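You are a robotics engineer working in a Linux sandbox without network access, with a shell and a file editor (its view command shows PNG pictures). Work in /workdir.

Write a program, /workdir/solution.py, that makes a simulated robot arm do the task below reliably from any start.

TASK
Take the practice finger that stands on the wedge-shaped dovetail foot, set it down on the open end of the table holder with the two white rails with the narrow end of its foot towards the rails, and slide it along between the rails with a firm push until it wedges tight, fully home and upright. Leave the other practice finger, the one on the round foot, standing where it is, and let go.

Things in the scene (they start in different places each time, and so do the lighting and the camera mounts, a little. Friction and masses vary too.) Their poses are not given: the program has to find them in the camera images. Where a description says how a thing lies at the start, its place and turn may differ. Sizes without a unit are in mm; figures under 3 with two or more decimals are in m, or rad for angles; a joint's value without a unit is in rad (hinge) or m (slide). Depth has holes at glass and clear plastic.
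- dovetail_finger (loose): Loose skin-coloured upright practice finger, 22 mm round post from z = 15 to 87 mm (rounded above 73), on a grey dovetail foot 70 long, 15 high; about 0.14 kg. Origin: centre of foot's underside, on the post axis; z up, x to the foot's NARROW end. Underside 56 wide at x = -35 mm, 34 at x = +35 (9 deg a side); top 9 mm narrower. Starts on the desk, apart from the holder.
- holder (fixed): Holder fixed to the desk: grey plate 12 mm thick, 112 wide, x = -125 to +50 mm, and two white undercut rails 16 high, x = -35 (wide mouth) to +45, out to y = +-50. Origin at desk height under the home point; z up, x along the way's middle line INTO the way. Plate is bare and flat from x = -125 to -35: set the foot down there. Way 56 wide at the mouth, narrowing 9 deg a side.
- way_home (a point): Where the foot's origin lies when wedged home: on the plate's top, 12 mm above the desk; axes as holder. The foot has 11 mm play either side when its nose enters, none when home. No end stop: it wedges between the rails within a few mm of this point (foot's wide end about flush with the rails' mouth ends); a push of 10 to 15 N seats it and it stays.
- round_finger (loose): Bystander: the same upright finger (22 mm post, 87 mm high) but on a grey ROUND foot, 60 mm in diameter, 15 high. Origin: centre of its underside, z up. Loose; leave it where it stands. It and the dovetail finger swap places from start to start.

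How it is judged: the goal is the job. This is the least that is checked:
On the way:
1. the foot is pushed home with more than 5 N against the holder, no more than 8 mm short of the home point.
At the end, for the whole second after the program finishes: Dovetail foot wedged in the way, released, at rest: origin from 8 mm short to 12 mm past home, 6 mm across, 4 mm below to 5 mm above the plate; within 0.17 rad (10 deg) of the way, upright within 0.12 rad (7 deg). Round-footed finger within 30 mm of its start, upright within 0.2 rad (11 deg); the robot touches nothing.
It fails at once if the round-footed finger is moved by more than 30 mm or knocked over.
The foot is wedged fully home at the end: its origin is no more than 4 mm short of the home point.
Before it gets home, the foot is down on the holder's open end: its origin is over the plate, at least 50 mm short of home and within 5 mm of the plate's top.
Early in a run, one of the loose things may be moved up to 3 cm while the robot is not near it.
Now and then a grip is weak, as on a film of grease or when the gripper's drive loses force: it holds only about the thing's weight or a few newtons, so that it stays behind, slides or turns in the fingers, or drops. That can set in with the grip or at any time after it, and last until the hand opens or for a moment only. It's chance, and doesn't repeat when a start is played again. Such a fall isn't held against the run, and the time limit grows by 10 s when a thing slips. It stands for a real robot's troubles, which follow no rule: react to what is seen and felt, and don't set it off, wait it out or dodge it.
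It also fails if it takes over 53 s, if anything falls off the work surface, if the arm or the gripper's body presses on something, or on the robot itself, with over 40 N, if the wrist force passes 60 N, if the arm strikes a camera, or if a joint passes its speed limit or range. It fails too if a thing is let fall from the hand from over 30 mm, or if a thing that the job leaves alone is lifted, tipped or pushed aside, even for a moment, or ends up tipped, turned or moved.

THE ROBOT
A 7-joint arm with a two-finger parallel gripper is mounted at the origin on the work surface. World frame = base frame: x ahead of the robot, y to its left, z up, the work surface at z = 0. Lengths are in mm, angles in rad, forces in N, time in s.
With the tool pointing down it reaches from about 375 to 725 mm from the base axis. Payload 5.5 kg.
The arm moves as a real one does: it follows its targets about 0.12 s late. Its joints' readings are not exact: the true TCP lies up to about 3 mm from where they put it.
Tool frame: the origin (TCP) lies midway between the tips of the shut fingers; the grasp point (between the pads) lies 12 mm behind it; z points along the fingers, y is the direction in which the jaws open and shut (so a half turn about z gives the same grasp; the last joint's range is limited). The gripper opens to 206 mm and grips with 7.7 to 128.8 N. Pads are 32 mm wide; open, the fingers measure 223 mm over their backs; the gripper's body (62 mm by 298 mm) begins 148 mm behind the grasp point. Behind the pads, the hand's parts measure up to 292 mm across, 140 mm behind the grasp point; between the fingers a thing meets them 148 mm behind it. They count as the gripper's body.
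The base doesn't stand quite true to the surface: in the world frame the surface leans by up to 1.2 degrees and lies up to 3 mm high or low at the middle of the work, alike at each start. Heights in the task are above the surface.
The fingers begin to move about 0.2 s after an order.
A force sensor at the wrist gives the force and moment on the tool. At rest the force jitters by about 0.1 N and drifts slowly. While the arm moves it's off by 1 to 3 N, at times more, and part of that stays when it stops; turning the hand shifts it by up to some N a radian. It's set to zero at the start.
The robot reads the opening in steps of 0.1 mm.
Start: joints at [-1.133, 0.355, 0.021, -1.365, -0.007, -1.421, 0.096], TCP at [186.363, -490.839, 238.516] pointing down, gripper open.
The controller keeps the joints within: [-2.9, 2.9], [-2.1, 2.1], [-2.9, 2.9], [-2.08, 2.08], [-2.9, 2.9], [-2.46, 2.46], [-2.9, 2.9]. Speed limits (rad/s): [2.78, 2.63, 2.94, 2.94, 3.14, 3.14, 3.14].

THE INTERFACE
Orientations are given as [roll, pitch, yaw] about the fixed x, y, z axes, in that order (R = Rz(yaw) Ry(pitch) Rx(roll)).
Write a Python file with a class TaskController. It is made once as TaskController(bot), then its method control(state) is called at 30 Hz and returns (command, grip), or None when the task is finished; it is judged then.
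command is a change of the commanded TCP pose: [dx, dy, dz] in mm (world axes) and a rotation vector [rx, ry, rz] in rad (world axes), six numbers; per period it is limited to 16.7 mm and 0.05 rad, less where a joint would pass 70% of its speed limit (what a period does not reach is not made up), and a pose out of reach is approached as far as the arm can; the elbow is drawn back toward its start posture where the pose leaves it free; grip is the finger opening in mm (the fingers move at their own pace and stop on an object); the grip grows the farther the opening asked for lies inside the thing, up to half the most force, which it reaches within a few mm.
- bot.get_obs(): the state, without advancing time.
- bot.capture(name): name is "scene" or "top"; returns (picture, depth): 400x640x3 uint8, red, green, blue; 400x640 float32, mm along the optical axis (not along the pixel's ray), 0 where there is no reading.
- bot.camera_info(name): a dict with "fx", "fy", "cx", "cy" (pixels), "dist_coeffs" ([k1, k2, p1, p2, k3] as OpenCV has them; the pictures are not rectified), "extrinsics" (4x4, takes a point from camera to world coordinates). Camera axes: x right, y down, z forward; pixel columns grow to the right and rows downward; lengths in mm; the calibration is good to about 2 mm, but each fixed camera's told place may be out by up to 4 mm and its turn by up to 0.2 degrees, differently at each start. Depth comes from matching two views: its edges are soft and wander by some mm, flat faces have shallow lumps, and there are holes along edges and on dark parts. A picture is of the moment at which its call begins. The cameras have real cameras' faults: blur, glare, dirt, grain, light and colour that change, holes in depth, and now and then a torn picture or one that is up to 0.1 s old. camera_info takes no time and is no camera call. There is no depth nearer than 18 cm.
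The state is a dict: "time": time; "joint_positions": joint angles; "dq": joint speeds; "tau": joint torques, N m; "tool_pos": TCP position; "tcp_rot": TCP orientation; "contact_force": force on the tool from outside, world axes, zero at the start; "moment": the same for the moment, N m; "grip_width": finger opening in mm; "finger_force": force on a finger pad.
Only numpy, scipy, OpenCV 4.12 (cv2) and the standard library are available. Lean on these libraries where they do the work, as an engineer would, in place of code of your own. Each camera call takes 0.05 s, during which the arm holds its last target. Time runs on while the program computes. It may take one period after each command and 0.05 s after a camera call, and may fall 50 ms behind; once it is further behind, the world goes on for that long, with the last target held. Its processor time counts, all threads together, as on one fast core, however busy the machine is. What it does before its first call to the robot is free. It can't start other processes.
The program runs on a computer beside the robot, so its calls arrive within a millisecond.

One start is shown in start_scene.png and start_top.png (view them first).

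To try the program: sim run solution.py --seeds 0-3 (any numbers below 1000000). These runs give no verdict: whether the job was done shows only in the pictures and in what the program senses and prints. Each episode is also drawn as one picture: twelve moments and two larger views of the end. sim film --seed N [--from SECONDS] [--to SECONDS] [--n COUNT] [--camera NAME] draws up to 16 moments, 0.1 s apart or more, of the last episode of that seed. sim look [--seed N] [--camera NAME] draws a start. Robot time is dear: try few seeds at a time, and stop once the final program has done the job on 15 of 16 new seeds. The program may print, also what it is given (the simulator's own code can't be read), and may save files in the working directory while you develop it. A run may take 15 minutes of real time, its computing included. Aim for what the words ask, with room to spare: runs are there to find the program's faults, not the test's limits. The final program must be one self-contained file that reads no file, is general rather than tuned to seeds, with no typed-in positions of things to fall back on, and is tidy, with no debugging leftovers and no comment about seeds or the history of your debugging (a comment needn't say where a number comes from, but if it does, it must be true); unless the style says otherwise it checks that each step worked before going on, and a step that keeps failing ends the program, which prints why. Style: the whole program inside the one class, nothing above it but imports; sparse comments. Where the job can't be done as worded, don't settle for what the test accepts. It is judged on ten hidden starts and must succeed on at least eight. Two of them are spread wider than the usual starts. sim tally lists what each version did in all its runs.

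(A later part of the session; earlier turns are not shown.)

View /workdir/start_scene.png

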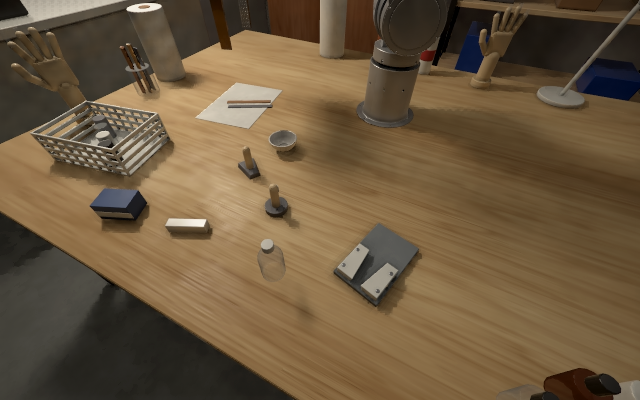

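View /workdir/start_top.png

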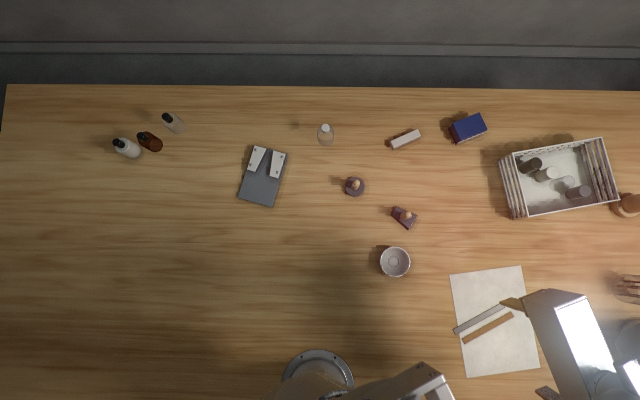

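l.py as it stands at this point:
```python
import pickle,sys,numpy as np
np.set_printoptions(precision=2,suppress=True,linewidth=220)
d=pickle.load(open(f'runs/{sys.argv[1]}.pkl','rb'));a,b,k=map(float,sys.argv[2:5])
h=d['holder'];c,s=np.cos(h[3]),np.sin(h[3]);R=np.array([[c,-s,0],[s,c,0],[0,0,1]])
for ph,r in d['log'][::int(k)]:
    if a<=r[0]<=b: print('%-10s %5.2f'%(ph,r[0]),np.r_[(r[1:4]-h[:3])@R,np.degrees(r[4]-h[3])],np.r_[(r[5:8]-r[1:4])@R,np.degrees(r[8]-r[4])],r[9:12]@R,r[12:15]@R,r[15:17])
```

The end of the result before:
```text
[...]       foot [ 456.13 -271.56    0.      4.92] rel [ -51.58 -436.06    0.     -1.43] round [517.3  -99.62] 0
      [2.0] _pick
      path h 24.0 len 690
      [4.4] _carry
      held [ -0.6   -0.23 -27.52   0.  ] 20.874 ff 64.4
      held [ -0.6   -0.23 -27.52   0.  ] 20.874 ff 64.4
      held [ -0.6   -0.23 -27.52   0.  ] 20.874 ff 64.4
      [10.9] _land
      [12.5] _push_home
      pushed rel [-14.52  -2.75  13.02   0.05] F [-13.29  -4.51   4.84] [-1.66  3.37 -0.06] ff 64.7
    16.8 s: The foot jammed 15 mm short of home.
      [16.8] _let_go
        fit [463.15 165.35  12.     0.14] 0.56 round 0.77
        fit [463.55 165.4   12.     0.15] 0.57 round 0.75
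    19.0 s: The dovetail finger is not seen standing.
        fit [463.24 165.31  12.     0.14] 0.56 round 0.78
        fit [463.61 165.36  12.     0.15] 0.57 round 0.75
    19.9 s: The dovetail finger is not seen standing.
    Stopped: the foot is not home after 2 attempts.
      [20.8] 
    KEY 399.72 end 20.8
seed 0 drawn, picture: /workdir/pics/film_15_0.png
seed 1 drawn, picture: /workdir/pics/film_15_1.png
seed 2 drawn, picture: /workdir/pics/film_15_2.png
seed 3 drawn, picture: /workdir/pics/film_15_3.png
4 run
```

```bash
cd /workdir; echo s3; python3 l.py 399.72 11 18 3; echo s1;  python3 l.py 376.72 10.5 23.6 4;  sim film --seed 0 --from 3.0 --to 5.2 --n 12 --camera scene
```

```bash
cd /workdir; echo s2; python3 l.py 386.44 13 19 4; echo s0;  python3 l.py 391.43 18.5 26 4; python3 l.py 391.43 3.0 5 4
```

```text
s3
_land      11.18 [-83.76  -2.38  51.91  -0.12] [-0.64  2.61 -0.39  0.12] [-0.62  0.51 -1.78] [-0.01  0.    0.01] [20.87 64.39]
_land      11.28 [-84.63  -1.29  51.9   -0.05] [ 0.23  1.53 -1.24  0.04] [-1.17  0.09 -2.19] [-0.01  0.02  0.  ] [20.87 64.39]
_land      11.38 [-85.38  -1.24  51.77  -0.02] [ 0.98  1.47 -4.45  0.01] [-0.98  0.18 -1.33] [-0.02 -0.02 -0.01] [20.87 64.39]
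_land      11.48 [-86.69  -1.53  49.95  -0.01] [ 2.3   1.76 -4.38  0.  ] [-2.77 -0.38 -1.97] [-0.09  0.15  0.  ] [20.87 64.39]
_land      11.58 [-85.14  -0.56  47.17   0.01] [ 0.74  0.79 -1.65 -0.02] [-0.89  0.46 -1.96] [ 0.02 -0.07  0.  ] [20.87 64.39]
_land      11.68 [-85.11  -0.43  45.77   0.01] [ 0.71  0.66 -0.25 -0.02] [-1.19  0.1  -2.26] [-0.04  0.01  0.  ] [20.87 64.39]
_land      11.78 [-85.18  -0.51  45.7    0.  ] [ 0.78  0.75 -0.5  -0.01] [-1.4  -0.1  -1.89] [-0.03 -0.01  0.01] [20.87 64.39]
_land      11.88 [-85.14  -0.56  45.75  -0.01] [ 0.74  0.79 -1.53 -0.  ] [-1.19  0.   -1.58] [-0.05  0.02  0.01] [20.87 64.39]
_land      11.98 [-84.88  -0.45  45.13  -0.01] [ 0.48  0.68 -1.88  0.  ] [-0.78  0.22 -1.88] [-0.03 -0.    0.01] [20.87 64.39]
_land      12.08 [-84.78  -0.38  44.01  -0.01] [ 0.38  0.61 -1.75  0.  ] [-1.17  0.03 -1.74] [-0.02  0.   -0.01] [20.87 64.39]
_land      12.18 [-84.68  -0.32  42.92  -0.01] [ 0.28  0.55 -1.63 -0.  ] [-1.16 -0.05 -1.7 ] [-0.03 -0.   -0.01] [20.87 64.39]
_land      12.28 [-84.49  -0.25  41.98  -0.01] [ 0.09  0.48 -1.66  0.  ] [-0.98 -0.05 -1.64] [-0.04  0.01 -0.  ] [20.87 64.39]
_land      12.38 [-84.25  -0.14  41.12  -0.01] [-0.15  0.37 -1.78  0.  ] [-1.04 -0.   -1.59] [-0.04  0.    0.  ] [20.87 64.39]
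_land      12.48 [-83.99  -0.03  40.29  -0.01] [0. 0. 0. 0.] [-4.03  1.03 14.18] [0.12 0.82 0.01] [20.87 64.36]
_push_home 12.58 [-83.78  -0.01  40.26   0.01] [ 2.25  0.08  0.3  -0.02] [-1.77 -0.07  2.59] [-0.16  0.24 -0.01] [20.87 64.37]
_push_home 12.68 [-82.05   0.13  40.55   0.04] [ 3.91 -0.06 -0.12 -0.04] [-1.78 -0.35 -1.73] [-0.09  0.11 -0.01] [20.87 64.4 ]
_push_home 12.78 [-78.15   1.57  40.71   0.17] [ 3.47 -1.5  -0.42 -0.18] [-1.19  0.1  -1.56] [-0.03 -0.01  0.01] [20.87 64.4 ]
_push_home 12.88 [-75.06   2.64  40.68   0.31] [ 3.83 -2.57 -0.54 -0.31] [-1.11  0.62 -2.01] [ 0.03  0.03 -0.  ] [20.87 64.4 ]
_push_home 12.98 [-71.88   2.23  40.46   0.27] [ 4.29 -2.16 -0.47 -0.28] [-0.69  0.26 -2.1 ] [-0.01  0.01  0.01] [20.87 64.4 ]
_push_home 13.08 [-68.78   1.03  40.29   0.15] [ 4.52 -0.95 -0.31 -0.16] [-3.06  0.72  5.93] [ 0.13  0.48 -0.02] [20.87 64.39]
_push_home 13.18 [-65.18   0.24  40.32   0.05] [ 4.27 -0.17 -0.4  -0.06] [-1.06 -0.01 -1.5 ] [-0.04  0.02 -0.  ] [20.87 64.4 ]
_push_home 13.28 [-61.9   -0.17  40.31   0.  ] [ 4.4   0.25 -0.48 -0.01] [-1.86 -0.48  0.5 ] [-0.04  0.15 -0.01] [20.87 64.4 ]
_push_home 13.38 [-58.66  -0.4   40.31  -0.02] [ 4.42  0.48 -0.48  0.01] [-1.49 -0.3   1.58] [-0.07  0.2  -0.01] [20.87 64.39]
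_push_home 13.48 [-55.24  -0.48  40.31  -0.03] [ 4.34  0.56 -0.5   0.02] [-1.37  0.02  1.19] [-0.05  0.18 -0.  ] [20.87 64.4 ]
_push_home 13.58 [-52.    -0.66  40.31  -0.04] [ 4.39  0.74 -0.53  0.04] [-1.95  0.11  0.3 ] [-0.04  0.2  -0.  ] [20.87 64.41]
_push_home 13.68 [-48.65  -0.88  40.31  -0.06] [ 4.41  0.96 -0.56  0.06] [-1.77  0.06  1.38] [-0.03  0.21  0.  ] [20.87 64.41]
_push_home 13.78 [-45.31  -1.17  40.3   -0.09] [ 4.26  1.25 -0.55  0.09] [-2.26 -0.32  1.67] [-0.03  0.19 -0.  ] [20.87 64.4 ]
_push_home 13.88 [-41.95  -1.46  40.3   -0.13] [ 4.18  1.54 -0.61  0.12] [-1.59 -0.03  0.06] [-0.03  0.12 -0.  ] [20.87 64.4 ]
_push_home 13.98 [-38.73  -1.82  40.3   -0.18] [ 3.95  1.9  -0.67  0.17] [-1.93  0.29  0.16] [-0.03  0.14 -0.01] [20.87 64.4 ]
_push_home 14.08 [-35.58  -2.06  40.29  -0.21] [ 3.46  2.13 -0.67  0.2 ] [-2.68  0.25  2.8 ] [-0.09  0.29  0.01] [20.87 64.41]
_push_home 14.18 [-32.9   -1.47  40.28  -0.17] [ 3.03  1.55 -0.49  0.16] [-2.99 -0.23  6.02] [-0.25  0.41 -0.03] [20.87 64.41]
_push_home 14.28 [-30.43  -0.94  40.31  -0.14] [ 2.83  1.02 -0.48  0.13] [-1.7  -0.11  1.64] [-0.12  0.21 -0.02] [20.87 64.4 ]
_push_home 14.38 [-28.48  -0.69  40.3   -0.12] [ 2.97  0.77 -0.41  0.11] [-2.37 -0.32  4.01] [-0.16  0.33 -0.02] [20.87 64.42]
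_push_home 14.48 [-26.9   -0.6   40.29  -0.09] [ 3.02  0.61 -0.22  0.13] [-5.91 -2.33  9.07] [-0.85  1.19  0.08] [20.87 64.55]
_push_home 14.58 [-25.49  -0.84  40.33  -0.07] [ 2.86  0.71 -0.02  0.24] [-6.19 -3.8   6.39] [-1.26  1.2   0.13] [20.87 64.58]
_push_home 14.68 [-24.28  -1.07  40.38   0.  ] [2.91 0.76 0.01 0.3 ] [-5.6  -3.79  2.87] [-1.33  1.05  0.14] [20.87 64.54]
_push_home 14.78 [-23.3   -1.23  40.41   0.12] [3.15 0.73 0.   0.34] [-5.63 -4.42  2.14] [-1.44  1.08  0.15] [20.87 64.53]
_push_home 14.88 [-22.29  -1.39  40.42   0.26] [3.27 0.66 0.04 0.39] [-6.14 -4.66  3.03] [-1.57  1.17  0.18] [20.87 64.55]
_push_home 14.98 [-21.24  -1.54  40.43   0.43] [3.27 0.56 0.09 0.43] [-6.12 -5.01  3.3 ] [-1.68  1.22  0.17] [20.87 64.56]
_push_home 15.08 [-20.25  -1.68  40.44   0.6 ] [3.25 0.43 0.12 0.47] [-6.39 -5.5   2.81] [-1.73  1.24  0.18] [20.87 64.56]
_push_home 15.18 [-19.32  -1.81  40.45   0.8 ] [3.33 0.3  0.15 0.49] [-5.57 -5.11  2.68] [-1.73  1.18  0.19] [20.87 64.55]
_push_home 15.28 [-18.41  -1.93  40.46   1.  ] [3.36 0.15 0.17 0.52] [-5.64 -5.27  2.08] [-1.74  1.14  0.19] [20.87 64.54]
_push_home 15.38 [-17.51  -2.04  40.47   1.21] [ 3.39 -0.    0.18  0.54] [-5.2  -5.22  2.16] [-1.76  1.12  0.19] [20.87 64.54]
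_push_home 15.48 [-16.48  -2.17  40.48   1.45] [ 3.25 -0.07  0.15  0.55] [-5.28 -4.    1.28] [-1.35  1.19  0.21] [20.87 64.51]
_push_home 15.58 [-15.6   -2.25  40.48   1.7 ] [ 3.2  -0.16  0.15  0.57] [-5.59 -3.31  1.74] [-1.23  1.2   0.22] [20.87 64.52]
_push_home 15.68 [-14.69  -2.33  40.48   1.97] [ 3.1  -0.21  0.16  0.57] [-4.99 -3.12  1.86] [-1.11  1.14  0.21] [20.87 64.52]
_push_home 15.78 [-14.01  -2.41  40.47   2.23] [ 3.14 -0.26  0.21  0.55] [-7.58 -2.22  4.72] [-0.81  1.96  0.17] [20.87 64.54]
_push_home 15.88 [-13.96  -2.45  40.45   2.45] [ 3.51 -0.29  0.44  0.43] [-10.46  -1.84   8.37] [-0.68  2.59  0.07] [20.87 64.59]
_push_home 15.98 [-13.95  -2.5   40.48   2.6 ] [ 3.75 -0.27  0.63  0.29] [-11.7   -1.2    6.11] [-0.41  2.95  0.03] [20.87 64.62]
_push_home 16.08 [-13.95  -2.5   40.5    2.66] [ 3.98 -0.26  0.69  0.22] [-11.82  -0.86   2.78] [-0.41  2.95 -0.02] [20.87 64.63]
_push_home 16.18 [-13.95  -2.51  40.51   2.7 ] [ 4.19 -0.3   0.73  0.19] [-12.19  -2.07   3.3 ] [-0.65  3.03 -0.02] [20.87 64.64]
_push_home 16.28 [-13.94  -2.5   40.51   2.72] [ 4.34 -0.4   0.81  0.17] [-12.87  -2.73   4.21] [-0.87  3.23 -0.03] [20.87 64.65]
_push_home 16.38 [-13.94  -2.5   40.52   2.74] [ 4.47 -0.54  0.9   0.13] [-13.21  -3.39   3.73] [-1.08  3.3  -0.05] [20.87 64.66]
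_push_home 16.48 [-13.93  -2.5   40.53   2.76] [ 4.57 -0.71  0.96  0.07] [-13.25  -3.81   3.24] [-1.21  3.3  -0.06] [20.87 64.67]
_push_home 16.58 [-13.93  -2.49  40.54   2.77] [ 4.66 -0.91  1.    0.03] [-13.76  -4.14   2.87] [-1.32  3.37 -0.06] [20.87 64.67]
_push_home 16.68 [-13.93  -2.49  40.54   2.78] [ 4.73 -1.12  1.05 -0.02] [-13.85  -4.59   3.09] [-1.41  3.43 -0.06] [20.87 64.68]
_let_go    16.78 [-13.93  -2.49  40.54   2.78] [ 4.67 -1.25  1.06 -0.05] [-14.    -4.67   3.06] [-1.47  3.46 -0.06] [20.87 64.69]
_let_go    16.88 [-13.93  -2.49  40.55   2.79] [ 2.78 -0.74  0.63 -0.03] [-14.25  -4.92   3.11] [-1.49  3.49 -0.06] [20.87 64.69]
_let_go    16.98 [-13.94  -2.49  40.54   2.78] [ 0.51 -0.14  0.12 -0.01] [-14.24  -4.91   3.31] [-1.49  3.5  -0.07] [20.87 64.69]
_let_go    17.08 [-14.06  -2.51  40.37   2.79] [ 0.12  0.02  0.17 -0.01] [-7.07 -1.17 20.98] [-0.47  1.34 -0.02] [20.87 64.67]
_let_go    17.18 [-14.09  -2.51  40.22   2.81] [ 0.15  0.02  0.32 -0.03] [-9.19  1.75 42.97] [ 0.44  1.88 -0.03] [20.87 64.59]
_let_go    17.28 [-14.08  -2.52  40.24   2.82] [ 0.15  0.03  0.3  -0.03] [-9.3   1.63 37.02] [ 0.46  1.91 -0.02] [20.87 64.58]
_let_go    17.38 [-14.08  -2.54  40.25   2.82] [ 0.14  0.05  0.29 -0.03] [-9.48  2.38 35.5 ] [ 0.65  1.96 -0.02] [20.87 64.57]
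_let_go    17.48 [-14.07  -2.54  40.26   2.82] [ 0.13  0.05  0.28 -0.04] [-9.36  2.84 33.36] [ 0.81  1.94 -0.04] [20.87 64.57]
_let_go    17.58 [-13.57  -2.53  39.92   2.81] [-0.36  0.04  0.62 -0.03] [-0.62  0.61  0.  ] [ 0.04 -0.06  0.  ] [36.6  0. ]
_let_go    17.68 [-13.91  -3.18  39.49   2.78] [-0.03  0.68  1.05  0.  ] [-0.61  0.02 -0.01] [-0.03 -0.04 -0.01] [54.68  0.  ]
_let_go    17.78 [-14.44  -3.83  39.2    2.77] [0.51 1.34 1.53 0.01] [-0.83  0.04 -0.6 ] [-0.05 -0.02 -0.01] [57.62  0.  ]
_let_go    17.88 [-14.59  -3.72  39.74   2.8 ] [ 0.66  1.23  3.59 -0.02] [-0.86  0.15 -0.73] [-0.02 -0.02  0.01] [57.92  0.  ]
_let_go    17.98 [-13.96  -3.08  41.31   2.83] [ 0.02  0.59 10.65 -0.05] [-1.04 -0.1  -0.86] [-0.03  0.01 -0.01] [58.06  0.  ]
s1
_land      10.61 [-84.88  -1.26  45.66   0.  ] [ 0.64  0.6  -0.27 -0.01] [ 2.2   3.7  -2.01] [-0.03 -0.02  0.07] [21.02 64.39]
_land      10.74 [-84.76  -1.21  45.78   0.  ] [ 0.53  0.54 -1.36 -0.01] [ 2.18  3.4  -1.82] [-0.03 -0.02  0.05] [21.02 64.39]
_land      10.88 [-84.26  -1.09  45.28  -0.  ] [ 0.02  0.43 -2.16 -0.  ] [ 2.26  3.56 -1.6 ] [-0.04 -0.04  0.07] [21.02 64.39]
_land      11.01 [-83.99  -1.    43.84  -0.  ] [-0.25  0.34 -2.03 -0.  ] [ 1.98  3.42 -1.95] [-0.03 -0.02  0.06] [21.02 64.39]
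_land      11.14 [-83.69  -0.93  42.5   -0.  ] [-0.54  0.27 -1.98 -0.  ] [ 2.18  3.47 -2.14] [-0.04 -0.03  0.07] [21.02 64.39]
_land      11.28 [-83.29  -0.83  41.37  -0.  ] [-0.94  0.17 -2.15 -0.  ] [ 1.83  3.41 -1.87] [-0.03 -0.01  0.07] [21.02 64.39]
_land      11.41 [-82.96  -0.74  40.23  -0.  ] [-1.28  0.08 -2.31 -0.  ] [ 2.27  3.26 -1.94] [-0.04 -0.04  0.06] [21.02 64.39]
_land      11.54 [-83.6   -0.9   38.66  -0.  ] [-0.63  0.24 -2.05 -0.  ] [ 1.76  3.27 -1.7 ] [-0.04 -0.02  0.06] [21.02 64.39]
_push_home 11.68 [-83.85  -0.93  38.15   0.03] [ 3.47  0.27  0.52 -0.03] [ 3.89  9.02 32.12] [ 1.64 -0.67  0.05] [21.02 64.39]
_push_home 11.81 [-81.98  -0.8   38.2    0.05] [ 4.92  0.21  1.   -0.05] [-3.09  2.5  16.97] [-0.44  1.31  0.05] [21.02 64.39]
_push_home 11.94 [-77.79   0.21  38.27   0.15] [ 4.99 -0.81  1.08 -0.15] [1.67 2.86 0.6 ] [-0.1   0.15  0.05] [21.02 64.39]
_push_home 12.07 [-74.39   0.91  38.6    0.24] [ 6.36 -1.52  0.56 -0.24] [ 1.71  3.6  -2.11] [0.   0.03 0.06] [21.02 64.39]
_push_home 12.21 [-68.54   0.21  39.19   0.1 ] [ 5.31 -0.81 -0.21 -0.1 ] [ 2.11  3.78 -1.37] [-0.01 -0.04  0.07] [21.02 64.39]
_push_home 12.34 [-63.46  -1.45  39.32  -0.13] [ 5.09  0.85 -0.52  0.13] [ 2.05  2.92 -1.87] [-0.03 -0.02  0.06] [21.02 64.39]
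_push_home 12.47 [-58.89  -2.21  39.19  -0.26] [ 5.23  1.61 -0.55  0.26] [ 1.62  3.23 -1.42] [-0.07 -0.03  0.08] [21.02 64.39]
_push_home 12.61 [-54.18  -0.77  38.92  -0.2 ] [ 5.29  0.17 -0.44  0.2 ] [ 1.74  4.19 -1.54] [0.01 0.   0.08] [21.02 64.39]
_push_home 12.74 [-49.24  -0.72  38.84  -0.08] [ 5.09  0.12 -0.5   0.08] [ 1.35  3.29 -1.11] [-0.04 -0.05  0.06] [21.02 64.39]
_push_home 12.88 [-44.39  -0.9   38.73  -0.05] [ 5.05  0.3  -0.58  0.05] [ 2.05  3.45 -1.93] [-0.05 -0.02  0.06] [21.02 64.39]
_push_home 13.01 [-39.62  -0.96  38.56  -0.03] [ 4.84  0.36 -0.58  0.03] [ 1.53  2.69 -1.29] [-0.04 -0.02  0.07] [21.02 64.39]
_push_home 13.14 [-35.21  -1.31  38.33  -0.02] [ 4.23  0.68 -0.54  0.  ] [ 0.92  1.6  -1.92] [-0.69  0.31  0.01] [21.02 64.39]
_push_home 13.28 [-31.67  -1.75  38.26  -0.06] [ 3.44  0.97 -0.35 -0.05] [-1.53 -0.26  3.19] [-1.35  1.05 -0.02] [21.02 64.39]
_push_home 13.41 [-29.02  -2.14  38.27  -0.11] [ 3.19  1.08 -0.3  -0.14] [-2.2  -1.28  2.64] [-1.49  1.11 -0.05] [21.02 64.39]
_push_home 13.54 [-26.77  -2.47  38.29  -0.18] [ 3.12  1.12 -0.32 -0.21] [-1.64 -1.15  1.24] [-1.58  1.04 -0.05] [21.02 64.39]
_push_home 13.68 [-24.61  -2.77  38.29  -0.28] [ 2.99  1.11 -0.34 -0.25] [-1.72 -1.35  1.34] [-1.56  1.06 -0.04] [21.02 64.39]
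_push_home 13.81 [-22.52  -3.05  38.28  -0.42] [ 2.79  1.1  -0.36 -0.25] [-1.42 -1.22  1.07] [-1.49  1.04 -0.03] [21.02 64.39]
_push_home 13.94 [-20.56  -3.3   38.28  -0.56] [ 2.55  1.08 -0.38 -0.24] [-1.73 -0.67  1.26] [-1.45  1.02 -0.03] [21.02 64.39]
_push_home 14.07 [-18.78  -3.54  38.27  -0.69] [ 2.33  1.06 -0.37 -0.24] [-1.51 -0.45  1.91] [-1.4   0.98 -0.03] [21.02 64.39]
_push_home 14.21 [-17.17  -3.74  38.28  -0.81] [ 2.17  1.01 -0.36 -0.24] [-1.23 -0.47  1.67] [-1.35  0.93 -0.02] [21.02 64.39]
_push_home 14.34 [-15.67  -3.92  38.27  -0.94] [ 2.    0.96 -0.37 -0.22] [-1.64 -0.36  1.47] [-1.33  0.9  -0.03] [21.02 64.39]
_push_home 14.47 [-14.28  -4.09  38.27  -1.06] [ 1.76  0.9  -0.39 -0.21] [-1.73 -0.2   1.28] [-1.35  0.95 -0.02] [21.02 64.39]
_push_home 14.61 [-13.06  -4.25  38.27  -1.18] [ 1.69  0.85 -0.4  -0.2 ] [-1.38 -0.03  1.73] [-1.26  0.92 -0.01] [21.02 64.39]
_push_home 14.74 [-11.9   -4.37  38.27  -1.3 ] [ 1.67  0.75 -0.39 -0.17] [-1.6  -0.52  1.97] [-1.33  0.95 -0.01] [21.02 64.39]
_push_home 14.88 [-10.72  -4.54  38.27  -1.39] [ 1.65  0.69 -0.4  -0.16] [-1.28 -0.2   1.46] [-1.27  0.91 -0.01] [21.02 64.39]
_push_home 15.01 [-9.52 -4.69 38.26 -1.48] [ 1.56  0.61 -0.39 -0.14] [-1.74 -0.72  1.77] [-1.33  0.97  0.  ] [21.02 64.39]
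_push_home 15.14 [-8.35 -4.87 38.26 -1.55] [ 1.52  0.54 -0.39 -0.12] [-1.71 -0.69  1.67] [-1.28  0.93  0.01] [21.02 64.39]
_push_home 15.28 [-7.18 -5.05 38.26 -1.61] [ 1.46  0.49 -0.41 -0.08] [-1.67 -0.08  1.09] [-1.25  0.94  0.03] [21.02 64.39]
_push_home 15.41 [-6.   -5.24 38.25 -1.64] [ 1.42  0.43 -0.42 -0.05] [-1.51 -0.5   1.78] [-1.28  0.97  0.05] [21.02 64.39]
_push_home 15.54 [-4.84 -5.44 38.25 -1.66] [ 1.4   0.39 -0.41 -0.04] [-1.59 -0.48  1.55] [-1.27  0.95  0.06] [21.02 64.39]
_push_home 15.68 [-3.65 -5.63 38.25 -1.67] [ 1.32  0.34 -0.43 -0.02] [-1.84 -0.43  1.55] [-1.29  0.95  0.05] [21.02 64.39]
_push_home 15.81 [-2.49 -5.83 38.25 -1.69] [ 1.27  0.33 -0.43 -0.01] [-1.59 -0.09  1.51] [-1.27  0.95  0.07] [21.02 64.39]
_push_home 15.94 [-1.59 -5.99 38.23 -1.7 ] [ 1.37  0.3  -0.36  0.01] [-5.07  1.32  6.07] [-0.84  1.83  0.11] [21.02 64.39]
_push_home 16.07 [-1.56 -5.97 38.24 -1.71] [ 1.84  0.16 -0.03  0.1 ] [-8.6   1.15  7.92] [-1.    2.63  0.16] [21.02 64.39]
_push_home 16.21 [-1.56 -5.98 38.26 -1.7 ] [2.14 0.11 0.16 0.2 ] [-9.33  1.85  4.08] [-0.77  2.73  0.15] [21.02 64.39]
_push_home 16.34 [-1.57 -5.98 38.27 -1.61] [2.47 0.07 0.21 0.16] [-9.33  1.96  2.37] [-0.77  2.74  0.09] [21.02 64.39]
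_push_home 16.48 [-1.56 -5.98 38.27 -1.56] [2.68 0.05 0.28 0.12] [-10.65   2.32   3.16] [-0.69  3.06  0.07] [21.02 64.39]
_push_home 16.61 [-1.56 -5.99 38.27 -1.55] [2.79 0.04 0.36 0.11] [-11.28   2.48   3.  ] [-0.66  3.2   0.09] [21.02 64.39]
_push_home 16.74 [-1.56 -5.99 38.28 -1.55] [2.9  0.03 0.39 0.11] [-11.2    2.46   2.17] [-0.67  3.21  0.09] [21.02 64.39]
_push_home 16.88 [-1.56 -5.99 38.28 -1.54] [2.96 0.02 0.41 0.11] [-11.72   2.4    2.12] [-0.65  3.28  0.1 ] [21.02 64.39]
_let_go    17.01 [-1.56 -5.99 38.28 -1.54] [1.86 0.02 0.26 0.07] [-11.93   2.46   2.32] [-0.67  3.34  0.1 ] [21.02 64.39]
_let_go    17.14 [-1.56 -5.99 38.28 -1.54] [-0.01 -0.   -0.   -0.  ] [-11.98   2.26   2.47] [-0.69  3.37  0.11] [21.02 64.39]
_let_go    17.27 [-1.62 -6.01 38.23 -1.54] [ 0.05  0.02  0.05 -0.  ] [-4.3   4.58 17.02] [-0.01  1.2   0.05] [21.02 64.39]
_let_go    17.41 [-1.62 -6.01 38.23 -1.54] [ 0.05  0.02  0.05 -0.  ] [-4.21  4.51 16.43] [0.   1.16 0.06] [21.02 64.39]
_let_go    17.54 [-1.62 -6.   38.23 -1.53] [ 0.05  0.01  0.05 -0.  ] [-4.2   4.47 16.67] [0.   1.17 0.05] [21.02 64.39]
_let_go    17.68 [-0.88 -5.88 38.06 -1.54] [-0.69 -0.11  0.22 -0.  ] [1.56 3.36 0.31] [-0.04 -0.07  0.06] [36.9  0. ]
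_let_go    17.81 [-1.55 -6.02 37.16 -1.54] [-0.02  0.03  1.11 -0.  ] [1.75 3.71 0.29] [-0.03 -0.03  0.06] [56.3  0. ]
_let_go    17.94 [-2.44 -6.2  36.94 -1.54] [0.87 0.21 2.69 0.  ] [ 1.88  3.58 -0.02] [-0.05 -0.02  0.07] [57.92  0.  ]
_let_go    18.07 [-1.62 -6.01 38.83 -1.54] [ 0.05  0.02 10.46 -0.  ] [ 2.03  3.74 -0.13] [-0.03 -0.02  0.06] [58.06  0.  ]
_let_go    18.21 [-4.58 -6.45 46.25 -1.52] [ 3.02  0.46 23.8  -0.01] [ 1.21  3.15 -2.13] [-0.06  0.05  0.07] [58.06  0.  ]
_let_go    18.34 [-4.09 -6.56 67.26 -1.5 ] [ 2.52  0.57 27.88 -0.04] [ 2.7   3.61 -0.39] [-0.03 -0.06  0.06] [58.06  0.  ]
_let_go    18.48 [-1.92 -6.71 94.07 -1.51] [ 0.35  0.72 26.17 -0.03] [1.91 3.29 0.7 ] [-0.04 -0.04  0.07] [58.06  0.  ]
_let_go    18.61 [ -1.62  -6.49 119.61  -1.5 ] [ 0.05  0.5  21.39 -0.04] [2.14 3.88 0.49] [-0.03  0.    0.07] [58.06  0.  ]
_let_go    18.74 [ -0.53  -6.03 141.26  -1.48] [-1.04  0.04  9.39 -0.06] [1.55 3.06 1.42] [-0.02 -0.01  0.05] [58.06  0.  ]
_let_go    18.88 [  0.21  -5.81 152.25  -1.49] [-1.77 -0.18 -0.25 -0.05] [1.99 3.16 1.74] [-0.03 -0.04  0.05] [58.06  0.  ]
_let_go    19.01 [ -1.16  -6.01 152.97  -1.5 ] [-0.41  0.02 -0.97 -0.04] [ 1.69  2.9  -0.02] [-0.03 -0.01  0.06] [58.06  0.  ]
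_pick      19.29 [ -1.46  -6.48 152.9   -1.55] [-0.18  0.58 -0.9  -0.06] [ 2.01  2.93 -0.13] [-0.04 -0.02  0.06] [58.06  0.  ]
_pick      19.43 [ -1.49  -6.46 152.89  -1.72] [-1.92  2.6  -0.89 -1.4 ] [2.05 2.81 0.02] [-0.04 -0.03  0.06] [58.06  0.  ]
_pick      19.56 [ -1.76  -5.67 152.81  -3.3 ] [-5.57  6.36 -0.81 -3.16] [2.59 2.61 0.02] [-0.07 -0.09  0.07] [58.06  0.  ]
_pick      19.69 [ -6.25  -3.11 151.77  -6.21] [-3.56  6.66  0.23 -2.37] [1.27 2.76 0.19] [-0.05 -0.03  0.05] [58.06  0.  ]
_pick      19.82 [-10.88   0.19 151.47  -8.21] [ 0.82  3.66  0.53 -0.58] [ 1.55  2.67 -0.07] [-0.    0.04  0.06] [58.06  0.  ]
_pick      19.96 [-10.49   2.24 152.    -8.69] [ 0.42  1.61 -0.   -0.11] [1.97 3.17 0.15] [-0.01 -0.03  0.06] [58.06  0.  ]
_pick      20.09 [ -9.99   2.63 152.41  -8.78] [-0.07  1.22 -0.96 -0.01] [ 2.    2.9  -0.35] [-0.03 -0.02  0.05] [58.06  0.  ]
_pick      20.23 [ -9.75   2.77 151.99  -8.82] [-0.32  1.08 -6.69  0.02] [1.8  3.05 0.3 ] [-0.04 -0.02  0.05] [58.06  0.  ]
_pick      20.36 [ -8.16   3.45 148.64  -8.82] [ -1.91   0.4  -17.59   0.02] [1.82 3.24 1.28] [-0.04 -0.03  0.06] [58.06  0.  ]
_pick      20.49 [ -8.13   3.97 136.11  -8.84] [ -1.94  -0.12 -21.78   0.04] [2.18 3.01 0.76] [-0.02 -0.04  0.06] [58.06  0.  ]
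_pick      20.62 [-10.62   3.41 116.25  -8.87] [  0.56   0.44 -18.66   0.08] [ 0.97  1.92 -0.34] [-0.03 -0.01  0.06] [58.06  0.  ]
_pick      20.76 [-10.99   3.35  98.05  -8.83] [  0.92   0.51 -17.2    0.04] [ 1.56  2.63 -0.39] [-0.03 -0.02  0.06] [58.06  0.  ]
_pick      20.89 [-10.19   3.48  81.72  -8.81] [  0.13   0.37 -17.61   0.02] [ 1.27  2.04 -0.12] [-0.04 -0.04  0.05] [58.06  0.  ]
_pick      21.02 [-10.02   3.47  65.25  -8.81] [ -0.04   0.38 -16.59   0.01] [2.17 3.06 0.09] [-0.03 -0.04  0.06] [58.06  0.  ]
_pick      21.16 [-10.66   3.33  49.48  -8.8 ] [ 0.6   0.52 -9.19  0.01] [ 2.62  3.11 -1.16] [-0.04 -0.03  0.07] [58.06  0.  ]
_pick      21.29 [-11.58   3.16  39.93  -8.8 ] [ 1.52  0.7  -0.93  0.01] [ 2.09  3.39 -1.16] [-0.03 -0.    0.06] [58.06  0.  ]
_pick      21.43 [-10.69   3.33  38.75  -8.8 ] [0.62 0.53 0.25 0.  ] [2.08 3.06 0.33] [-0.03 -0.06  0.06] [58.06  0.  ]
_pick      21.56 [-10.55   3.35  38.74  -8.8 ] [0.48 0.5  0.26 0.  ] [1.92 3.11 0.31] [-0.04 -0.04  0.06] [58.06  0.  ]
_pick      21.69 [-10.52   3.36  38.74  -8.8 ] [0.46 0.49 0.26 0.  ] [1.9  3.35 0.37] [-0.03 -0.04  0.06] [58.06  0.  ]
_pick      21.82 [-10.51   3.37  38.75  -8.8 ] [0.45 0.48 0.25 0.  ] [1.96 3.18 0.31] [-0.04 -0.04  0.07] [52.92  0.  ]
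_pick      21.96 [-10.51   3.36  38.75  -8.8 ] [0.44 0.5  0.25 0.  ] [1.98 2.92 0.71] [-0.52  0.05  0.04] [36.75  1.29]
_pick      22.09 [-11.57  -3.5   38.88  -8.9 ] [1.5  7.35 0.12 0.11] [ -3.93 -31.6   -1.11] [-10.03   1.92  -0.21] [21.17 64.58]
_pick      22.23 [-11.62  -3.64  38.88  -8.91] [1.55 7.49 0.12 0.12] [  2.28 -21.48  -4.66] [-7.46  0.09 -0.15] [21.02 64.33]
_land      22.36 [-11.63  -3.63  38.87  -8.91] [1.56 7.49 0.13 0.12] [  2.24 -21.37  -4.62] [-7.47  0.08 -0.16] [21.02 64.33]
_push_home 22.49 [-11.62  -3.64  38.87  -8.91] [2.68 7.49 0.05 0.12] [  2.22 -21.33  -4.6 ] [-7.47  0.09 -0.15] [21.02 64.33]
_push_home 22.62 [-11.62  -3.64  38.88  -8.91] [ 4.14  7.49 -0.07  0.12] [  1.57 -21.53  -5.32] [-7.52  0.19 -0.15] [21.02 64.33]
_push_home 22.76 [-11.55  -3.62  38.91  -8.91] [ 4.68  7.38 -0.52  0.12] [ -8.15 -23.49  -7.64] [-8.07  3.02 -0.17] [21.02 64.34]
_push_home 22.89 [-11.54  -3.63  38.89  -8.91] [ 4.72  7.24 -0.49  0.12] [-12.5  -23.78   0.  ] [-8.18  4.22 -0.15] [21.02 64.35]
_push_home 23.02 [-11.54  -3.64  38.89  -8.91] [ 4.59  7.11 -0.36  0.12] [-13.13 -23.24  -0.14] [-7.99  4.29 -0.13] [21.02 64.35]
_push_home 23.16 [-11.53  -3.65  38.88  -8.92] [ 4.34  7.14 -0.11  0.15] [-14.46 -22.32   3.14] [-7.7   4.69 -0.12] [21.02 64.35]
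_let_go    23.29 [-11.55  -3.65  38.88  -8.92] [4.16 7.04 0.09 0.17] [-12.63 -21.83   1.98] [-7.59  4.18 -0.12] [21.02 64.35]
_let_go    23.43 [-11.54  -3.67  38.88  -8.92] [2.58 4.38 0.05 0.11] [-13.46 -18.97   2.89] [-6.83  4.4  -0.09] [21.02 64.35]
_let_go    23.56 [-11.53  -3.88  38.81  -8.86] [ 0.69  1.42  0.08 -0.03] [-9.81 -6.93 13.9 ] [-3.06  3.25 -0.04] [21.02 64.36]
picture: /workdir/pics/part_2_0.png
```

```text
s2
_land      13.00 [-86.01  -1.19  45.08   0.02] [ 1.11  1.36 -0.8  -0.02] [-0.31  0.3  -1.62] [-0.04 -0.01 -0.01] [21.02 64.39]
_land      13.13 [-85.15  -0.62  44.8    0.01] [ 0.25  0.79 -1.83 -0.  ] [-0.24  0.58 -1.38] [-0.02 -0.04 -0.01] [21.02 64.39]
_land      13.27 [-84.82  -0.34  43.47   0.  ] [-0.08  0.51 -1.8   0.  ] [-0.4   0.84 -1.53] [-0.03 -0.03 -0.01] [21.02 64.39]
_land      13.40 [-84.91  -0.36  41.97   0.  ] [ 0.01  0.53 -1.6   0.  ] [-0.19  0.3  -1.4 ] [-0.03 -0.   -0.  ] [21.02 64.39]
_land      13.53 [-84.81  -0.28  40.74   0.  ] [-0.09  0.45 -1.67  0.  ] [-0.52  0.64 -1.67] [-0.05 -0.02 -0.01] [21.02 64.4 ]
_land      13.67 [-84.71  -0.19  39.53   0.  ] [-0.19  0.36 -1.76  0.  ] [ 0.1   0.72 -1.6 ] [-0.03 -0.03 -0.01] [21.02 64.4 ]
_land      13.80 [-84.69  -0.18  38.24   0.  ] [-0.2   0.35 -1.77  0.  ] [ 0.05  0.61 -1.87] [-0.03 -0.04 -0.01] [21.02 64.4 ]
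_push_home 13.93 [-84.25  -0.02  37.91   0.02] [ 2.79 -0.15  0.24 -0.01] [-0.29  0.72 -1.33] [-0.05  0.09  0.01] [21.02 64.4 ]
_push_home 14.07 [-80.33   1.91  38.61   0.11] [ 3.48 -2.1  -0.64 -0.11] [ 0.5   0.92 -1.55] [-0.01 -0.07 -0.01] [21.02 64.4 ]
_push_home 14.20 [-76.95   3.48  38.61   0.27] [ 4.93 -3.67 -0.8  -0.27] [-0.36  0.95 -1.47] [ 0.01 -0.01 -0.  ] [21.02 64.4 ]
_push_home 14.33 [-72.94   3.04  37.99   0.26] [ 5.55 -3.22 -0.38 -0.26] [-0.32  1.55 -1.77] [-0.01 -0.03  0.  ] [21.02 64.39]
_push_home 14.47 [-68.03   1.22  37.9    0.1 ] [ 5.16 -1.4  -0.32 -0.1 ] [-0.59  0.59 -0.48] [-0.05  0.08 -0.  ] [21.02 64.4 ]
_push_home 14.60 [-63.21   0.28  37.88  -0.02] [ 4.91 -0.46 -0.42  0.02] [-0.72  1.06  0.53] [-0.07  0.13 -0.01] [21.02 64.4 ]
_push_home 14.73 [-58.74   0.12  37.86  -0.07] [ 4.97 -0.3  -0.42  0.07] [-0.9   0.69  1.73] [-0.08  0.24  0.  ] [21.02 64.4 ]
_push_home 14.87 [-54.4    0.19  37.85  -0.11] [ 4.95 -0.38 -0.37  0.11] [-1.02  0.56  2.83] [-0.09  0.28 -0.02] [21.02 64.4 ]
_push_home 15.00 [-49.5   -0.63  37.86  -0.09] [ 4.49  0.45 -0.43  0.1 ] [-1.13  0.91  1.17] [-0.05  0.19 -0.02] [21.02 64.4 ]
_push_home 15.13 [-44.7   -1.5   37.87  -0.11] [ 4.    1.32 -0.49  0.11] [-0.97  0.7   0.44] [-0.03  0.12 -0.01] [21.02 64.4 ]
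_push_home 15.27 [-39.87  -2.27  37.88  -0.14] [ 3.37  2.08 -0.62  0.14] [-0.63  0.53 -0.59] [-0.03  0.08 -0.01] [21.02 64.4 ]
_push_home 15.40 [-35.56  -2.44  37.85  -0.14] [ 2.8   2.25 -0.63  0.14] [-0.55  0.36  2.37] [-0.17  0.26  0.  ] [21.02 64.4 ]
_push_home 15.53 [-32.27  -1.22  37.84  -0.06] [ 2.72  1.04 -0.54  0.06] [-1.45  0.39  3.05] [-0.19  0.36 -0.01] [21.02 64.4 ]
_push_home 15.67 [-29.7   -1.43  37.79  -0.02] [ 2.58  1.11 -0.3   0.05] [-3.18 -1.99  5.04] [-1.13  1.    0.05] [21.02 64.4 ]
_push_home 15.80 [-27.28  -1.83  37.79   0.  ] [ 2.36  1.27 -0.16  0.12] [-3.88 -3.26  3.86] [-1.5   1.1   0.08] [21.02 64.4 ]
_push_home 15.93 [-25.28  -2.17  37.79   0.11] [ 2.3   1.33 -0.1   0.16] [-3.76 -3.41  2.69] [-1.57  1.04  0.11] [21.02 64.4 ]
_push_home 16.07 [-23.34  -2.49  37.8    0.25] [ 2.21  1.34 -0.08  0.18] [-3.64 -3.59  2.01] [-1.55  0.98  0.11] [21.02 64.4 ]
_push_home 16.20 [-21.49  -2.77  37.8    0.41] [ 2.06  1.33 -0.09  0.2 ] [-3.15 -3.63  1.53] [-1.51  0.95  0.12] [21.02 64.4 ]
_push_home 16.33 [-19.75  -3.03  37.8    0.59] [ 1.98  1.29 -0.11  0.22] [-2.98 -3.3   1.41] [-1.45  0.91  0.13] [21.02 64.4 ]
_push_home 16.47 [-18.06  -3.28  37.81   0.79] [ 1.8   1.26 -0.14  0.22] [-2.8  -3.56  1.29] [-1.4   0.9   0.12] [21.02 64.4 ]
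_push_home 16.60 [-16.5   -3.49  37.8    0.98] [ 1.6   1.17 -0.15  0.2 ] [-3.27 -3.54  1.6 ] [-1.47  0.92  0.09] [21.02 64.4 ]
_push_home 16.73 [-15.12  -3.74  37.81   1.13] [ 1.41  1.14 -0.16  0.09] [-3.04 -3.66  1.63] [-1.44  0.93  0.01] [21.02 64.4 ]
_push_home 16.87 [-13.98  -3.93  37.8    1.18] [ 1.4   1.01 -0.15  0.04] [-3.46 -4.36  2.13] [-1.55  1.02 -0.03] [21.02 64.4 ]
_push_home 17.00 [-12.99  -4.09  37.8    1.2 ] [ 1.52  0.82 -0.12  0.  ] [-3.41 -4.47  2.11] [-1.64  1.07 -0.05] [21.02 64.41]
_push_home 17.13 [-11.99  -4.26  37.8    1.21] [ 1.62  0.65 -0.11 -0.02] [-3.72 -4.28  1.98] [-1.68  1.08 -0.05] [21.02 64.41]
_push_home 17.27 [-10.98  -4.43  37.81   1.21] [ 1.68  0.46 -0.09 -0.04] [-3.75 -4.32  2.16] [-1.71  1.09 -0.04] [21.02 64.41]
_push_home 17.40 [-9.97 -4.6  37.81  1.2 ] [ 1.73  0.3  -0.06 -0.04] [-3.94 -4.13  2.15] [-1.7   1.06 -0.04] [21.02 64.41]
_push_home 17.53 [-8.93 -4.79 37.81  1.2 ] [ 1.79  0.15 -0.07 -0.05] [-3.41 -3.87  1.64] [-1.63  1.03 -0.05] [21.02 64.41]
_push_home 17.67 [-8.44 -4.91 37.82  1.24] [ 1.9   0.16  0.07 -0.08] [-11.96   1.61   5.75] [ 0.07  3.44 -0.02] [21.02 64.4 ]
_push_home 17.80 [-8.38 -4.92 37.82  1.26] [ 1.77  0.3   0.32 -0.11] [-15.49   3.63   6.3 ] [ 0.66  4.42 -0.03] [21.02 64.4 ]
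_push_home 17.93 [-8.37 -4.93 37.84  1.28] [ 1.61  0.54  0.44 -0.13] [-15.14   4.54   3.45] [ 0.92  4.25 -0.04] [21.02 64.4 ]
_push_home 18.07 [-8.38 -4.92 37.85  1.28] [ 1.54  0.79  0.4  -0.14] [-14.43   4.62  -0.65] [ 0.95  4.1  -0.04] [21.02 64.4 ]
_let_go    18.20 [-8.37 -4.92 37.84  1.27] [ 1.01  0.62  0.25 -0.1 ] [-16.26   4.75   3.68] [ 0.98  4.57 -0.01] [21.02 64.4 ]
_let_go    18.33 [-8.37 -4.91 37.84  1.31] [ 0.01 -0.01 -0.   -0.04] [-14.03   1.84   4.88] [ 0.07  3.93 -0.09] [21.02 64.4 ]
_let_go    18.47 [-8.42 -4.92 37.81  1.39] [ 0.05 -0.01  0.03 -0.12] [-9.81  3.51 10.98] [ 0.54  2.67 -0.17] [21.02 64.4 ]
_let_go    18.60 [-8.43 -4.91 37.8   1.42] [ 0.07 -0.02  0.03 -0.14] [-7.93  2.47  9.44] [ 0.2   2.15 -0.16] [21.02 64.4 ]
_let_go    18.73 [-8.46 -4.94 37.81  1.41] [ 0.1   0.02  0.03 -0.13] [-4.67  6.42  6.56] [ 1.31  1.2  -0.14] [21.02 64.4 ]
_let_go    18.87 [-6.95 -5.79 37.91  1.35] [-1.42  0.86 -0.08 -0.07] [0.09 1.4  0.14] [ 0.02 -0.06 -0.  ] [44.69  0.  ]
_let_go    19.00 [-6.74 -7.41 37.32  1.16] [-1.63  2.49  0.55  0.12] [-0.34  0.84 -0.4 ] [-0.04 -0.04 -0.01] [57.18  0.  ]
s0
_land      18.50 [-85.79  -0.4   46.05  -0.02] [ 0.67  0.85 -0.93  0.02] [-3.   -2.32 -1.36] [-0.1   0.06  0.02] [21.02 64.39]
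_land      18.63 [-85.09  -0.04  45.39  -0.01] [-0.03  0.49 -1.25  0.  ] [-2.87 -1.83 -1.65] [-0.07  0.04  0.01] [21.02 64.39]
_land      18.77 [-85.09  -0.02  44.11   0.  ] [-0.03  0.47 -1.27 -0.  ] [-3.15 -1.89 -1.54] [-0.08  0.03  0.02] [21.02 64.39]
_land      18.90 [-85.39  -0.22  42.57  -0.  ] [ 0.27  0.67 -1.03  0.  ] [-2.72 -1.94 -1.72] [-0.08  0.05  0.02] [21.02 64.39]
_land      19.03 [-85.31  -0.2   41.27  -0.  ] [ 0.18  0.65 -1.03  0.  ] [-2.72 -2.05 -1.77] [-0.08  0.03  0.03] [21.02 64.39]
_land      19.17 [-85.03   0.01  40.4   -0.  ] [-0.09  0.45 -1.45  0.  ] [-2.67 -1.68 -1.51] [-0.08  0.04  0.03] [21.02 64.39]
_land      19.30 [-84.88   0.12  39.41  -0.  ] [-0.25  0.33 -1.76  0.  ] [-3.2  -1.83 -1.65] [-0.09  0.05  0.02] [21.02 64.39]
_land      19.43 [-84.85   0.16  38.23  -0.  ] [-0.27  0.29 -1.88  0.  ] [-3.49 -1.68  0.22] [-0.08  0.17  0.01] [21.02 64.39]
_push_home 19.57 [-84.67   0.2   38.05   0.02] [ 2.58 -0.02  0.21 -0.02] [-3.39 -1.55  0.65] [-0.08  0.19  0.02] [21.02 64.39]
_push_home 19.70 [-83.08  -0.52  38.1    0.01] [ 5.65  0.7   0.06 -0.01] [-3.78 -2.11 -2.17] [-0.11  0.17  0.03] [21.02 64.39]
_push_home 19.83 [-76.71   0.3   40.28  -0.08] [ 4.02 -0.11 -2.31  0.07] [-3.4  -2.08 -1.62] [-0.1   0.07  0.04] [21.02 64.39]
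_push_home 19.97 [-70.79   0.74  40.33  -0.11] [ 2.97 -0.56 -2.52  0.11] [-2.69 -1.91 -1.03] [-0.07  0.03  0.04] [21.02 64.39]
_push_home 20.10 [-67.13   0.04  38.63  -0.07] [ 4.23  0.14 -1.02  0.07] [-3.01 -1.89 -1.76] [-0.08  0.07  0.03] [21.02 64.39]
_push_home 20.23 [-62.95  -0.27  38.07  -0.05] [ 4.38  0.45 -0.34  0.04] [-5.1  -2.15  4.84] [-0.14  0.49  0.  ] [21.02 64.4 ]
_push_home 20.37 [-58.04  -0.04  38.15  -0.03] [ 4.38  0.22 -0.56  0.03] [-3.2 -2.4 -0.5] [-0.1   0.08  0.02] [21.02 64.39]
_push_home 20.50 [-53.75  -0.18  38.13  -0.02] [ 4.64  0.35 -0.51  0.01] [-3.84 -1.88  2.24] [-0.11  0.27  0.01] [21.02 64.39]
_push_home 20.63 [-48.9   -0.07  38.14  -0.01] [ 4.46  0.25 -0.49  0.01] [-3.89 -1.8   3.  ] [-0.08  0.34  0.02] [21.02 64.39]
_push_home 20.77 [-44.33  -0.11  38.14  -0.01] [ 4.3   0.29 -0.41  0.01] [-4.6  -1.6   3.54] [-0.08  0.34  0.03] [21.02 64.39]
_push_home 20.90 [-39.88  -0.13  38.16  -0.01] [ 3.95  0.3  -0.36  0.01] [-4.2  -1.83  2.46] [-0.09  0.3   0.01] [21.02 64.39]
_push_home 21.03 [-35.81  -0.15  38.18  -0.01] [ 3.58  0.33 -0.36  0.01] [-4.09 -1.58  2.37] [-0.09  0.28  0.03] [21.02 64.39]
_push_home 21.17 [-32.13  -0.17  38.2   -0.01] [ 3.27  0.34 -0.34  0.  ] [-3.79 -1.62  2.36] [-0.09  0.26  0.02] [21.02 64.39]
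_push_home 21.30 [-28.79  -0.17  38.22  -0.01] [ 2.94  0.34 -0.36  0.  ] [-4.26 -1.21  1.34] [-0.08  0.23  0.01] [21.02 64.39]
_push_home 21.43 [-25.74  -0.16  38.23  -0.  ] [ 2.58  0.33 -0.39 -0.  ] [-3.78 -1.38  1.34] [-0.07  0.21  0.02] [21.02 64.39]
_push_home 21.57 [-23.06  -0.15  38.23   0.01] [ 2.25  0.33 -0.43 -0.01] [-3.68 -1.22  1.28] [-0.08  0.24  0.02] [21.02 64.39]
_push_home 21.70 [-20.68  -0.15  38.23   0.03] [ 1.99  0.32 -0.45 -0.03] [-4.04 -1.81  1.93] [-0.08  0.26  0.01] [21.02 64.39]
_push_home 21.83 [-18.7   -0.35  38.23   0.05] [ 1.8   0.52 -0.37 -0.05] [-4.71 -2.21  3.95] [-0.45  0.55 -0.01] [21.02 64.4 ]
_push_home 21.97 [-16.98  -0.57  38.24   0.06] [ 1.61  0.67 -0.27 -0.08] [-5.54 -3.5   3.7 ] [-0.77  0.71 -0.01] [21.02 64.4 ]
_push_home 22.10 [-15.51  -0.74  38.26   0.  ] [ 1.47  0.68 -0.23 -0.06] [-5.65 -4.62  2.87] [-1.06  0.78 -0.01] [21.02 64.4 ]
_push_home 22.23 [-14.2   -0.9   38.28  -0.05] [ 1.39  0.61 -0.26 -0.06] [-6.03 -5.24  1.58] [-1.26  0.84 -0.03] [21.02 64.4 ]
_push_home 22.37 [-12.94  -1.06  38.29  -0.11] [ 1.34  0.52 -0.3  -0.06] [-6.07 -5.11  1.23] [-1.42  0.91 -0.04] [21.02 64.4 ]
_push_home 22.50 [-11.67  -1.22  38.3   -0.17] [ 1.27  0.41 -0.35 -0.08] [-5.95 -5.74  1.07] [-1.5   0.95 -0.05] [21.02 64.4 ]
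_push_home 22.63 [-10.41  -1.41  38.29  -0.24] [ 1.21  0.31 -0.37 -0.08] [-6.03 -5.9   1.42] [-1.45  0.94 -0.04] [21.02 64.4 ]
_push_home 22.77 [-9.12 -1.59 38.3  -0.32] [ 1.12  0.2  -0.41 -0.09] [-5.88 -5.79  1.43] [-1.46  0.93 -0.05] [21.02 64.4 ]
_push_home 22.90 [-7.84 -1.76 38.29 -0.41] [ 1.07  0.12 -0.43 -0.09] [-5.97 -5.26  1.63] [-1.41  0.93 -0.04] [21.02 64.4 ]
_push_home 23.03 [-6.57 -1.94 38.29 -0.49] [ 0.99  0.03 -0.44 -0.06] [-5.98 -5.74  1.91] [-1.39  0.92 -0.03] [21.02 64.4 ]
_push_home 23.17 [-5.33 -2.13 38.29 -0.55] [ 0.96 -0.04 -0.44 -0.06] [-5.81 -5.24  1.67] [-1.28  0.88 -0.04] [21.02 64.4 ]
_push_home 23.30 [-4.08 -2.34 38.3  -0.61] [ 0.93 -0.07 -0.47 -0.05] [-5.65 -4.68  1.64] [-1.16  0.8  -0.04] [21.02 64.4 ]
_push_home 23.43 [-2.84 -2.53 38.29 -0.66] [ 0.94 -0.05 -0.46 -0.05] [-5.53 -4.36  2.02] [-1.04  0.76 -0.03] [21.02 64.4 ]
_push_home 23.57 [-1.59 -2.73 38.3  -0.7 ] [ 0.96 -0.02 -0.47 -0.04] [-5.02 -4.21  1.98] [-0.97  0.72 -0.02] [21.02 64.4 ]
_push_home 23.70 [-0.34 -2.92 38.3  -0.73] [ 0.98 -0.01 -0.45 -0.04] [-5.59 -4.47  2.68] [-0.91  0.73 -0.01] [21.02 64.4 ]
_push_home 23.83 [ 0.93 -3.11 38.31 -0.77] [ 0.99  0.02 -0.44 -0.03] [-4.98 -4.07  2.24] [-0.87  0.7  -0.01] [21.02 64.4 ]
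_push_home 23.97 [ 1.86 -3.19 38.3  -0.82] [ 1.2   0.01 -0.34 -0.14] [-7.81 -2.98  4.99] [-0.6   1.42 -0.14] [21.02 64.4 ]
_push_home 24.10 [ 2.58 -3.21 38.32 -0.98] [ 1.38 -0.03 -0.19 -0.3 ] [-9.04 -2.73  5.1 ] [-0.54  1.86 -0.18] [21.02 64.4 ]
_push_home 24.23 [ 2.81 -3.23 38.32 -1.25] [ 1.83 -0.04  0.02 -0.17] [-11.71  -2.81   6.44] [-0.61  2.6   0.01] [21.02 64.4 ]
_push_home 24.37 [ 2.84 -3.24 38.33 -1.36] [ 2.22 -0.05  0.24 -0.02] [-14.    -2.17   5.82] [-0.44  3.16  0.08] [21.02 64.4 ]
_push_home 24.50 [ 2.85 -3.24 38.34 -1.33] [ 2.53 -0.08  0.38 -0.01] [-14.68  -2.44   3.84] [-0.43  3.27  0.07] [21.02 64.4 ]
_push_home 24.63 [ 2.85 -3.24 38.34 -1.3 ] [ 2.75 -0.08  0.45 -0.04] [-15.54  -1.97   3.09] [-0.37  3.44  0.02] [21.02 64.4 ]
_push_home 24.77 [ 2.85 -3.24 38.33 -1.3 ] [ 2.88 -0.08  0.53 -0.04] [-16.32  -1.99   3.93] [-0.34  3.62  0.03] [21.02 64.4 ]
_push_home 24.90 [ 2.86 -3.24 38.33 -1.3 ] [ 2.93 -0.08  0.71 -0.04] [-16.84  -1.87   6.01] [-0.32  3.82  0.02] [21.02 64.4 ]
_push_home 25.03 [ 2.85 -3.24 38.32 -1.3 ] [ 2.94 -0.08  1.   -0.04] [-17.12  -1.6    7.63] [-0.27  3.87  0.03] [21.02 64.4 ]
_let_go    25.17 [ 2.86 -3.25 38.32 -1.3 ] [ 2.48 -0.06  0.98 -0.03] [-16.89  -1.55   8.06] [-0.18  3.82 -0.  ] [21.02 64.4 ]
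_let_go    25.30 [ 2.88 -3.23 38.31 -1.31] [ 0.08 -0.02  0.05  0.01] [-18.52  -2.36  12.24] [-0.43  4.35  0.03] [21.02 64.4 ]
_let_go    25.43 [ 2.81 -3.28 38.15 -1.36] [0.05 0.04 0.17 0.06] [-10.09   1.77  27.72] [0.76 2.11 0.01] [21.02 64.4 ]
_let_go    25.57 [ 2.83 -3.29 38.1  -1.38] [0.04 0.04 0.22 0.08] [-12.33   2.62  34.42] [1.09 2.83 0.02] [21.02 64.4 ]
_let_go    25.70 [ 2.91 -3.24 38.09 -1.34] [-0.05 -0.    0.23  0.04] [-12.89   1.17  35.64] [ 0.62  2.95 -0.01] [21.02 64.4 ]
_let_go    25.83 [ 3.33 -3.14 37.75 -1.29] [-0.47 -0.1   0.57 -0.01] [-2.74 -1.19 -0.03] [0.   0.05 0.04] [29.69  0.  ]
_let_go    25.97 [ 2.62 -3.53 36.8  -1.28] [ 0.24  0.28  1.52 -0.02] [-2.91 -1.95  0.12] [-0.07  0.04  0.03] [54.68  0.  ]
_move       3.08 [  87.82 -252.31  142.1   108.06] [ 5.19  6.37 -1.98  3.37] [ 0.74 -5.49 -0.12] [-0.14 -0.14  0.08] [58.06  0.  ]
_move       3.22 [  94.15 -241.85  140.08  111.35] [-0.74 -3.56 -0.08  0.3 ] [ 0.59 -6.14 -0.16] [-0.07 -0.14  0.09] [58.06  0.  ]
_move       3.35 [  94.45 -245.1   140.71  111.87] [-1.04 -0.32 -0.71 -0.23] [-0.06 -8.58  0.25] [-0.33 -0.08  0.08] [58.06  0.  ]
_pick       3.63 [  93.86 -246.98  141.06  111.6 ] [-0.45  1.56 -1.6   0.04] [-0.55 -8.85 -0.67] [-0.38 -0.05  0.08] [58.06  0.  ]
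_pick       3.77 [  92.79 -245.41  139.89  111.71] [ 0.67 -0.06 -6.58 -0.1 ] [ 0.02 -7.39  0.12] [-0.22 -0.08  0.07] [58.06  0.  ]
_pick       3.90 [  93.67 -246.92  135.74  111.51] [ -0.13   1.34 -16.7    0.02] [-0.18 -8.36  0.65] [-0.32 -0.04  0.09] [58.06  0.  ]
_pick       4.03 [  96.67 -246.44  122.82  111.42] [ -3.02   0.72 -20.48   0.01] [-0.15 -7.67  1.26] [-0.28 -0.11  0.07] [58.06  0.  ]
_pick       4.17 [  93.09 -246.04  103.1   111.44] [  0.67   0.17 -17.51  -0.11] [-0.65 -8.39 -0.63] [-0.28 -0.    0.07] [58.06  0.  ]
_pick       4.30 [  92.78 -246.17   85.74  111.35] [  1.08   0.17 -16.89  -0.12] [-0.07 -7.9  -0.41] [-0.3  -0.05  0.08] [58.06  0.  ]
_pick       4.43 [  94.14 -246.35   69.86  111.23] [ -0.17   0.21 -17.75  -0.09] [-0.48 -7.63  0.03] [-0.28 -0.07  0.07] [58.06  0.  ]
_pick       4.57 [  94.32 -246.48   53.28  111.13] [ -0.25   0.22 -16.62  -0.08] [ 0.1  -7.58 -0.49] [-0.3  -0.07  0.08] [58.06  0.  ]
_pick       4.70 [  93.67 -246.62   37.4   111.05] [ 0.45  0.29 -9.11 -0.05] [-0.34 -8.19 -0.52] [-0.29 -0.06  0.08] [58.06  0.  ]
_pick       4.83 [  92.9  -246.69   27.86  111.01] [ 1.22  0.34 -0.86 -0.02] [-0.47 -7.91 -1.41] [-0.29 -0.04  0.08] [58.06  0.  ]
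_pick       4.97 [  92.17 -246.63   26.09  111.02] [ 1.96  0.29  0.91 -0.03] [-0.3  -7.78 -0.37] [-0.31 -0.07  0.09] [58.06  0.  ]
```

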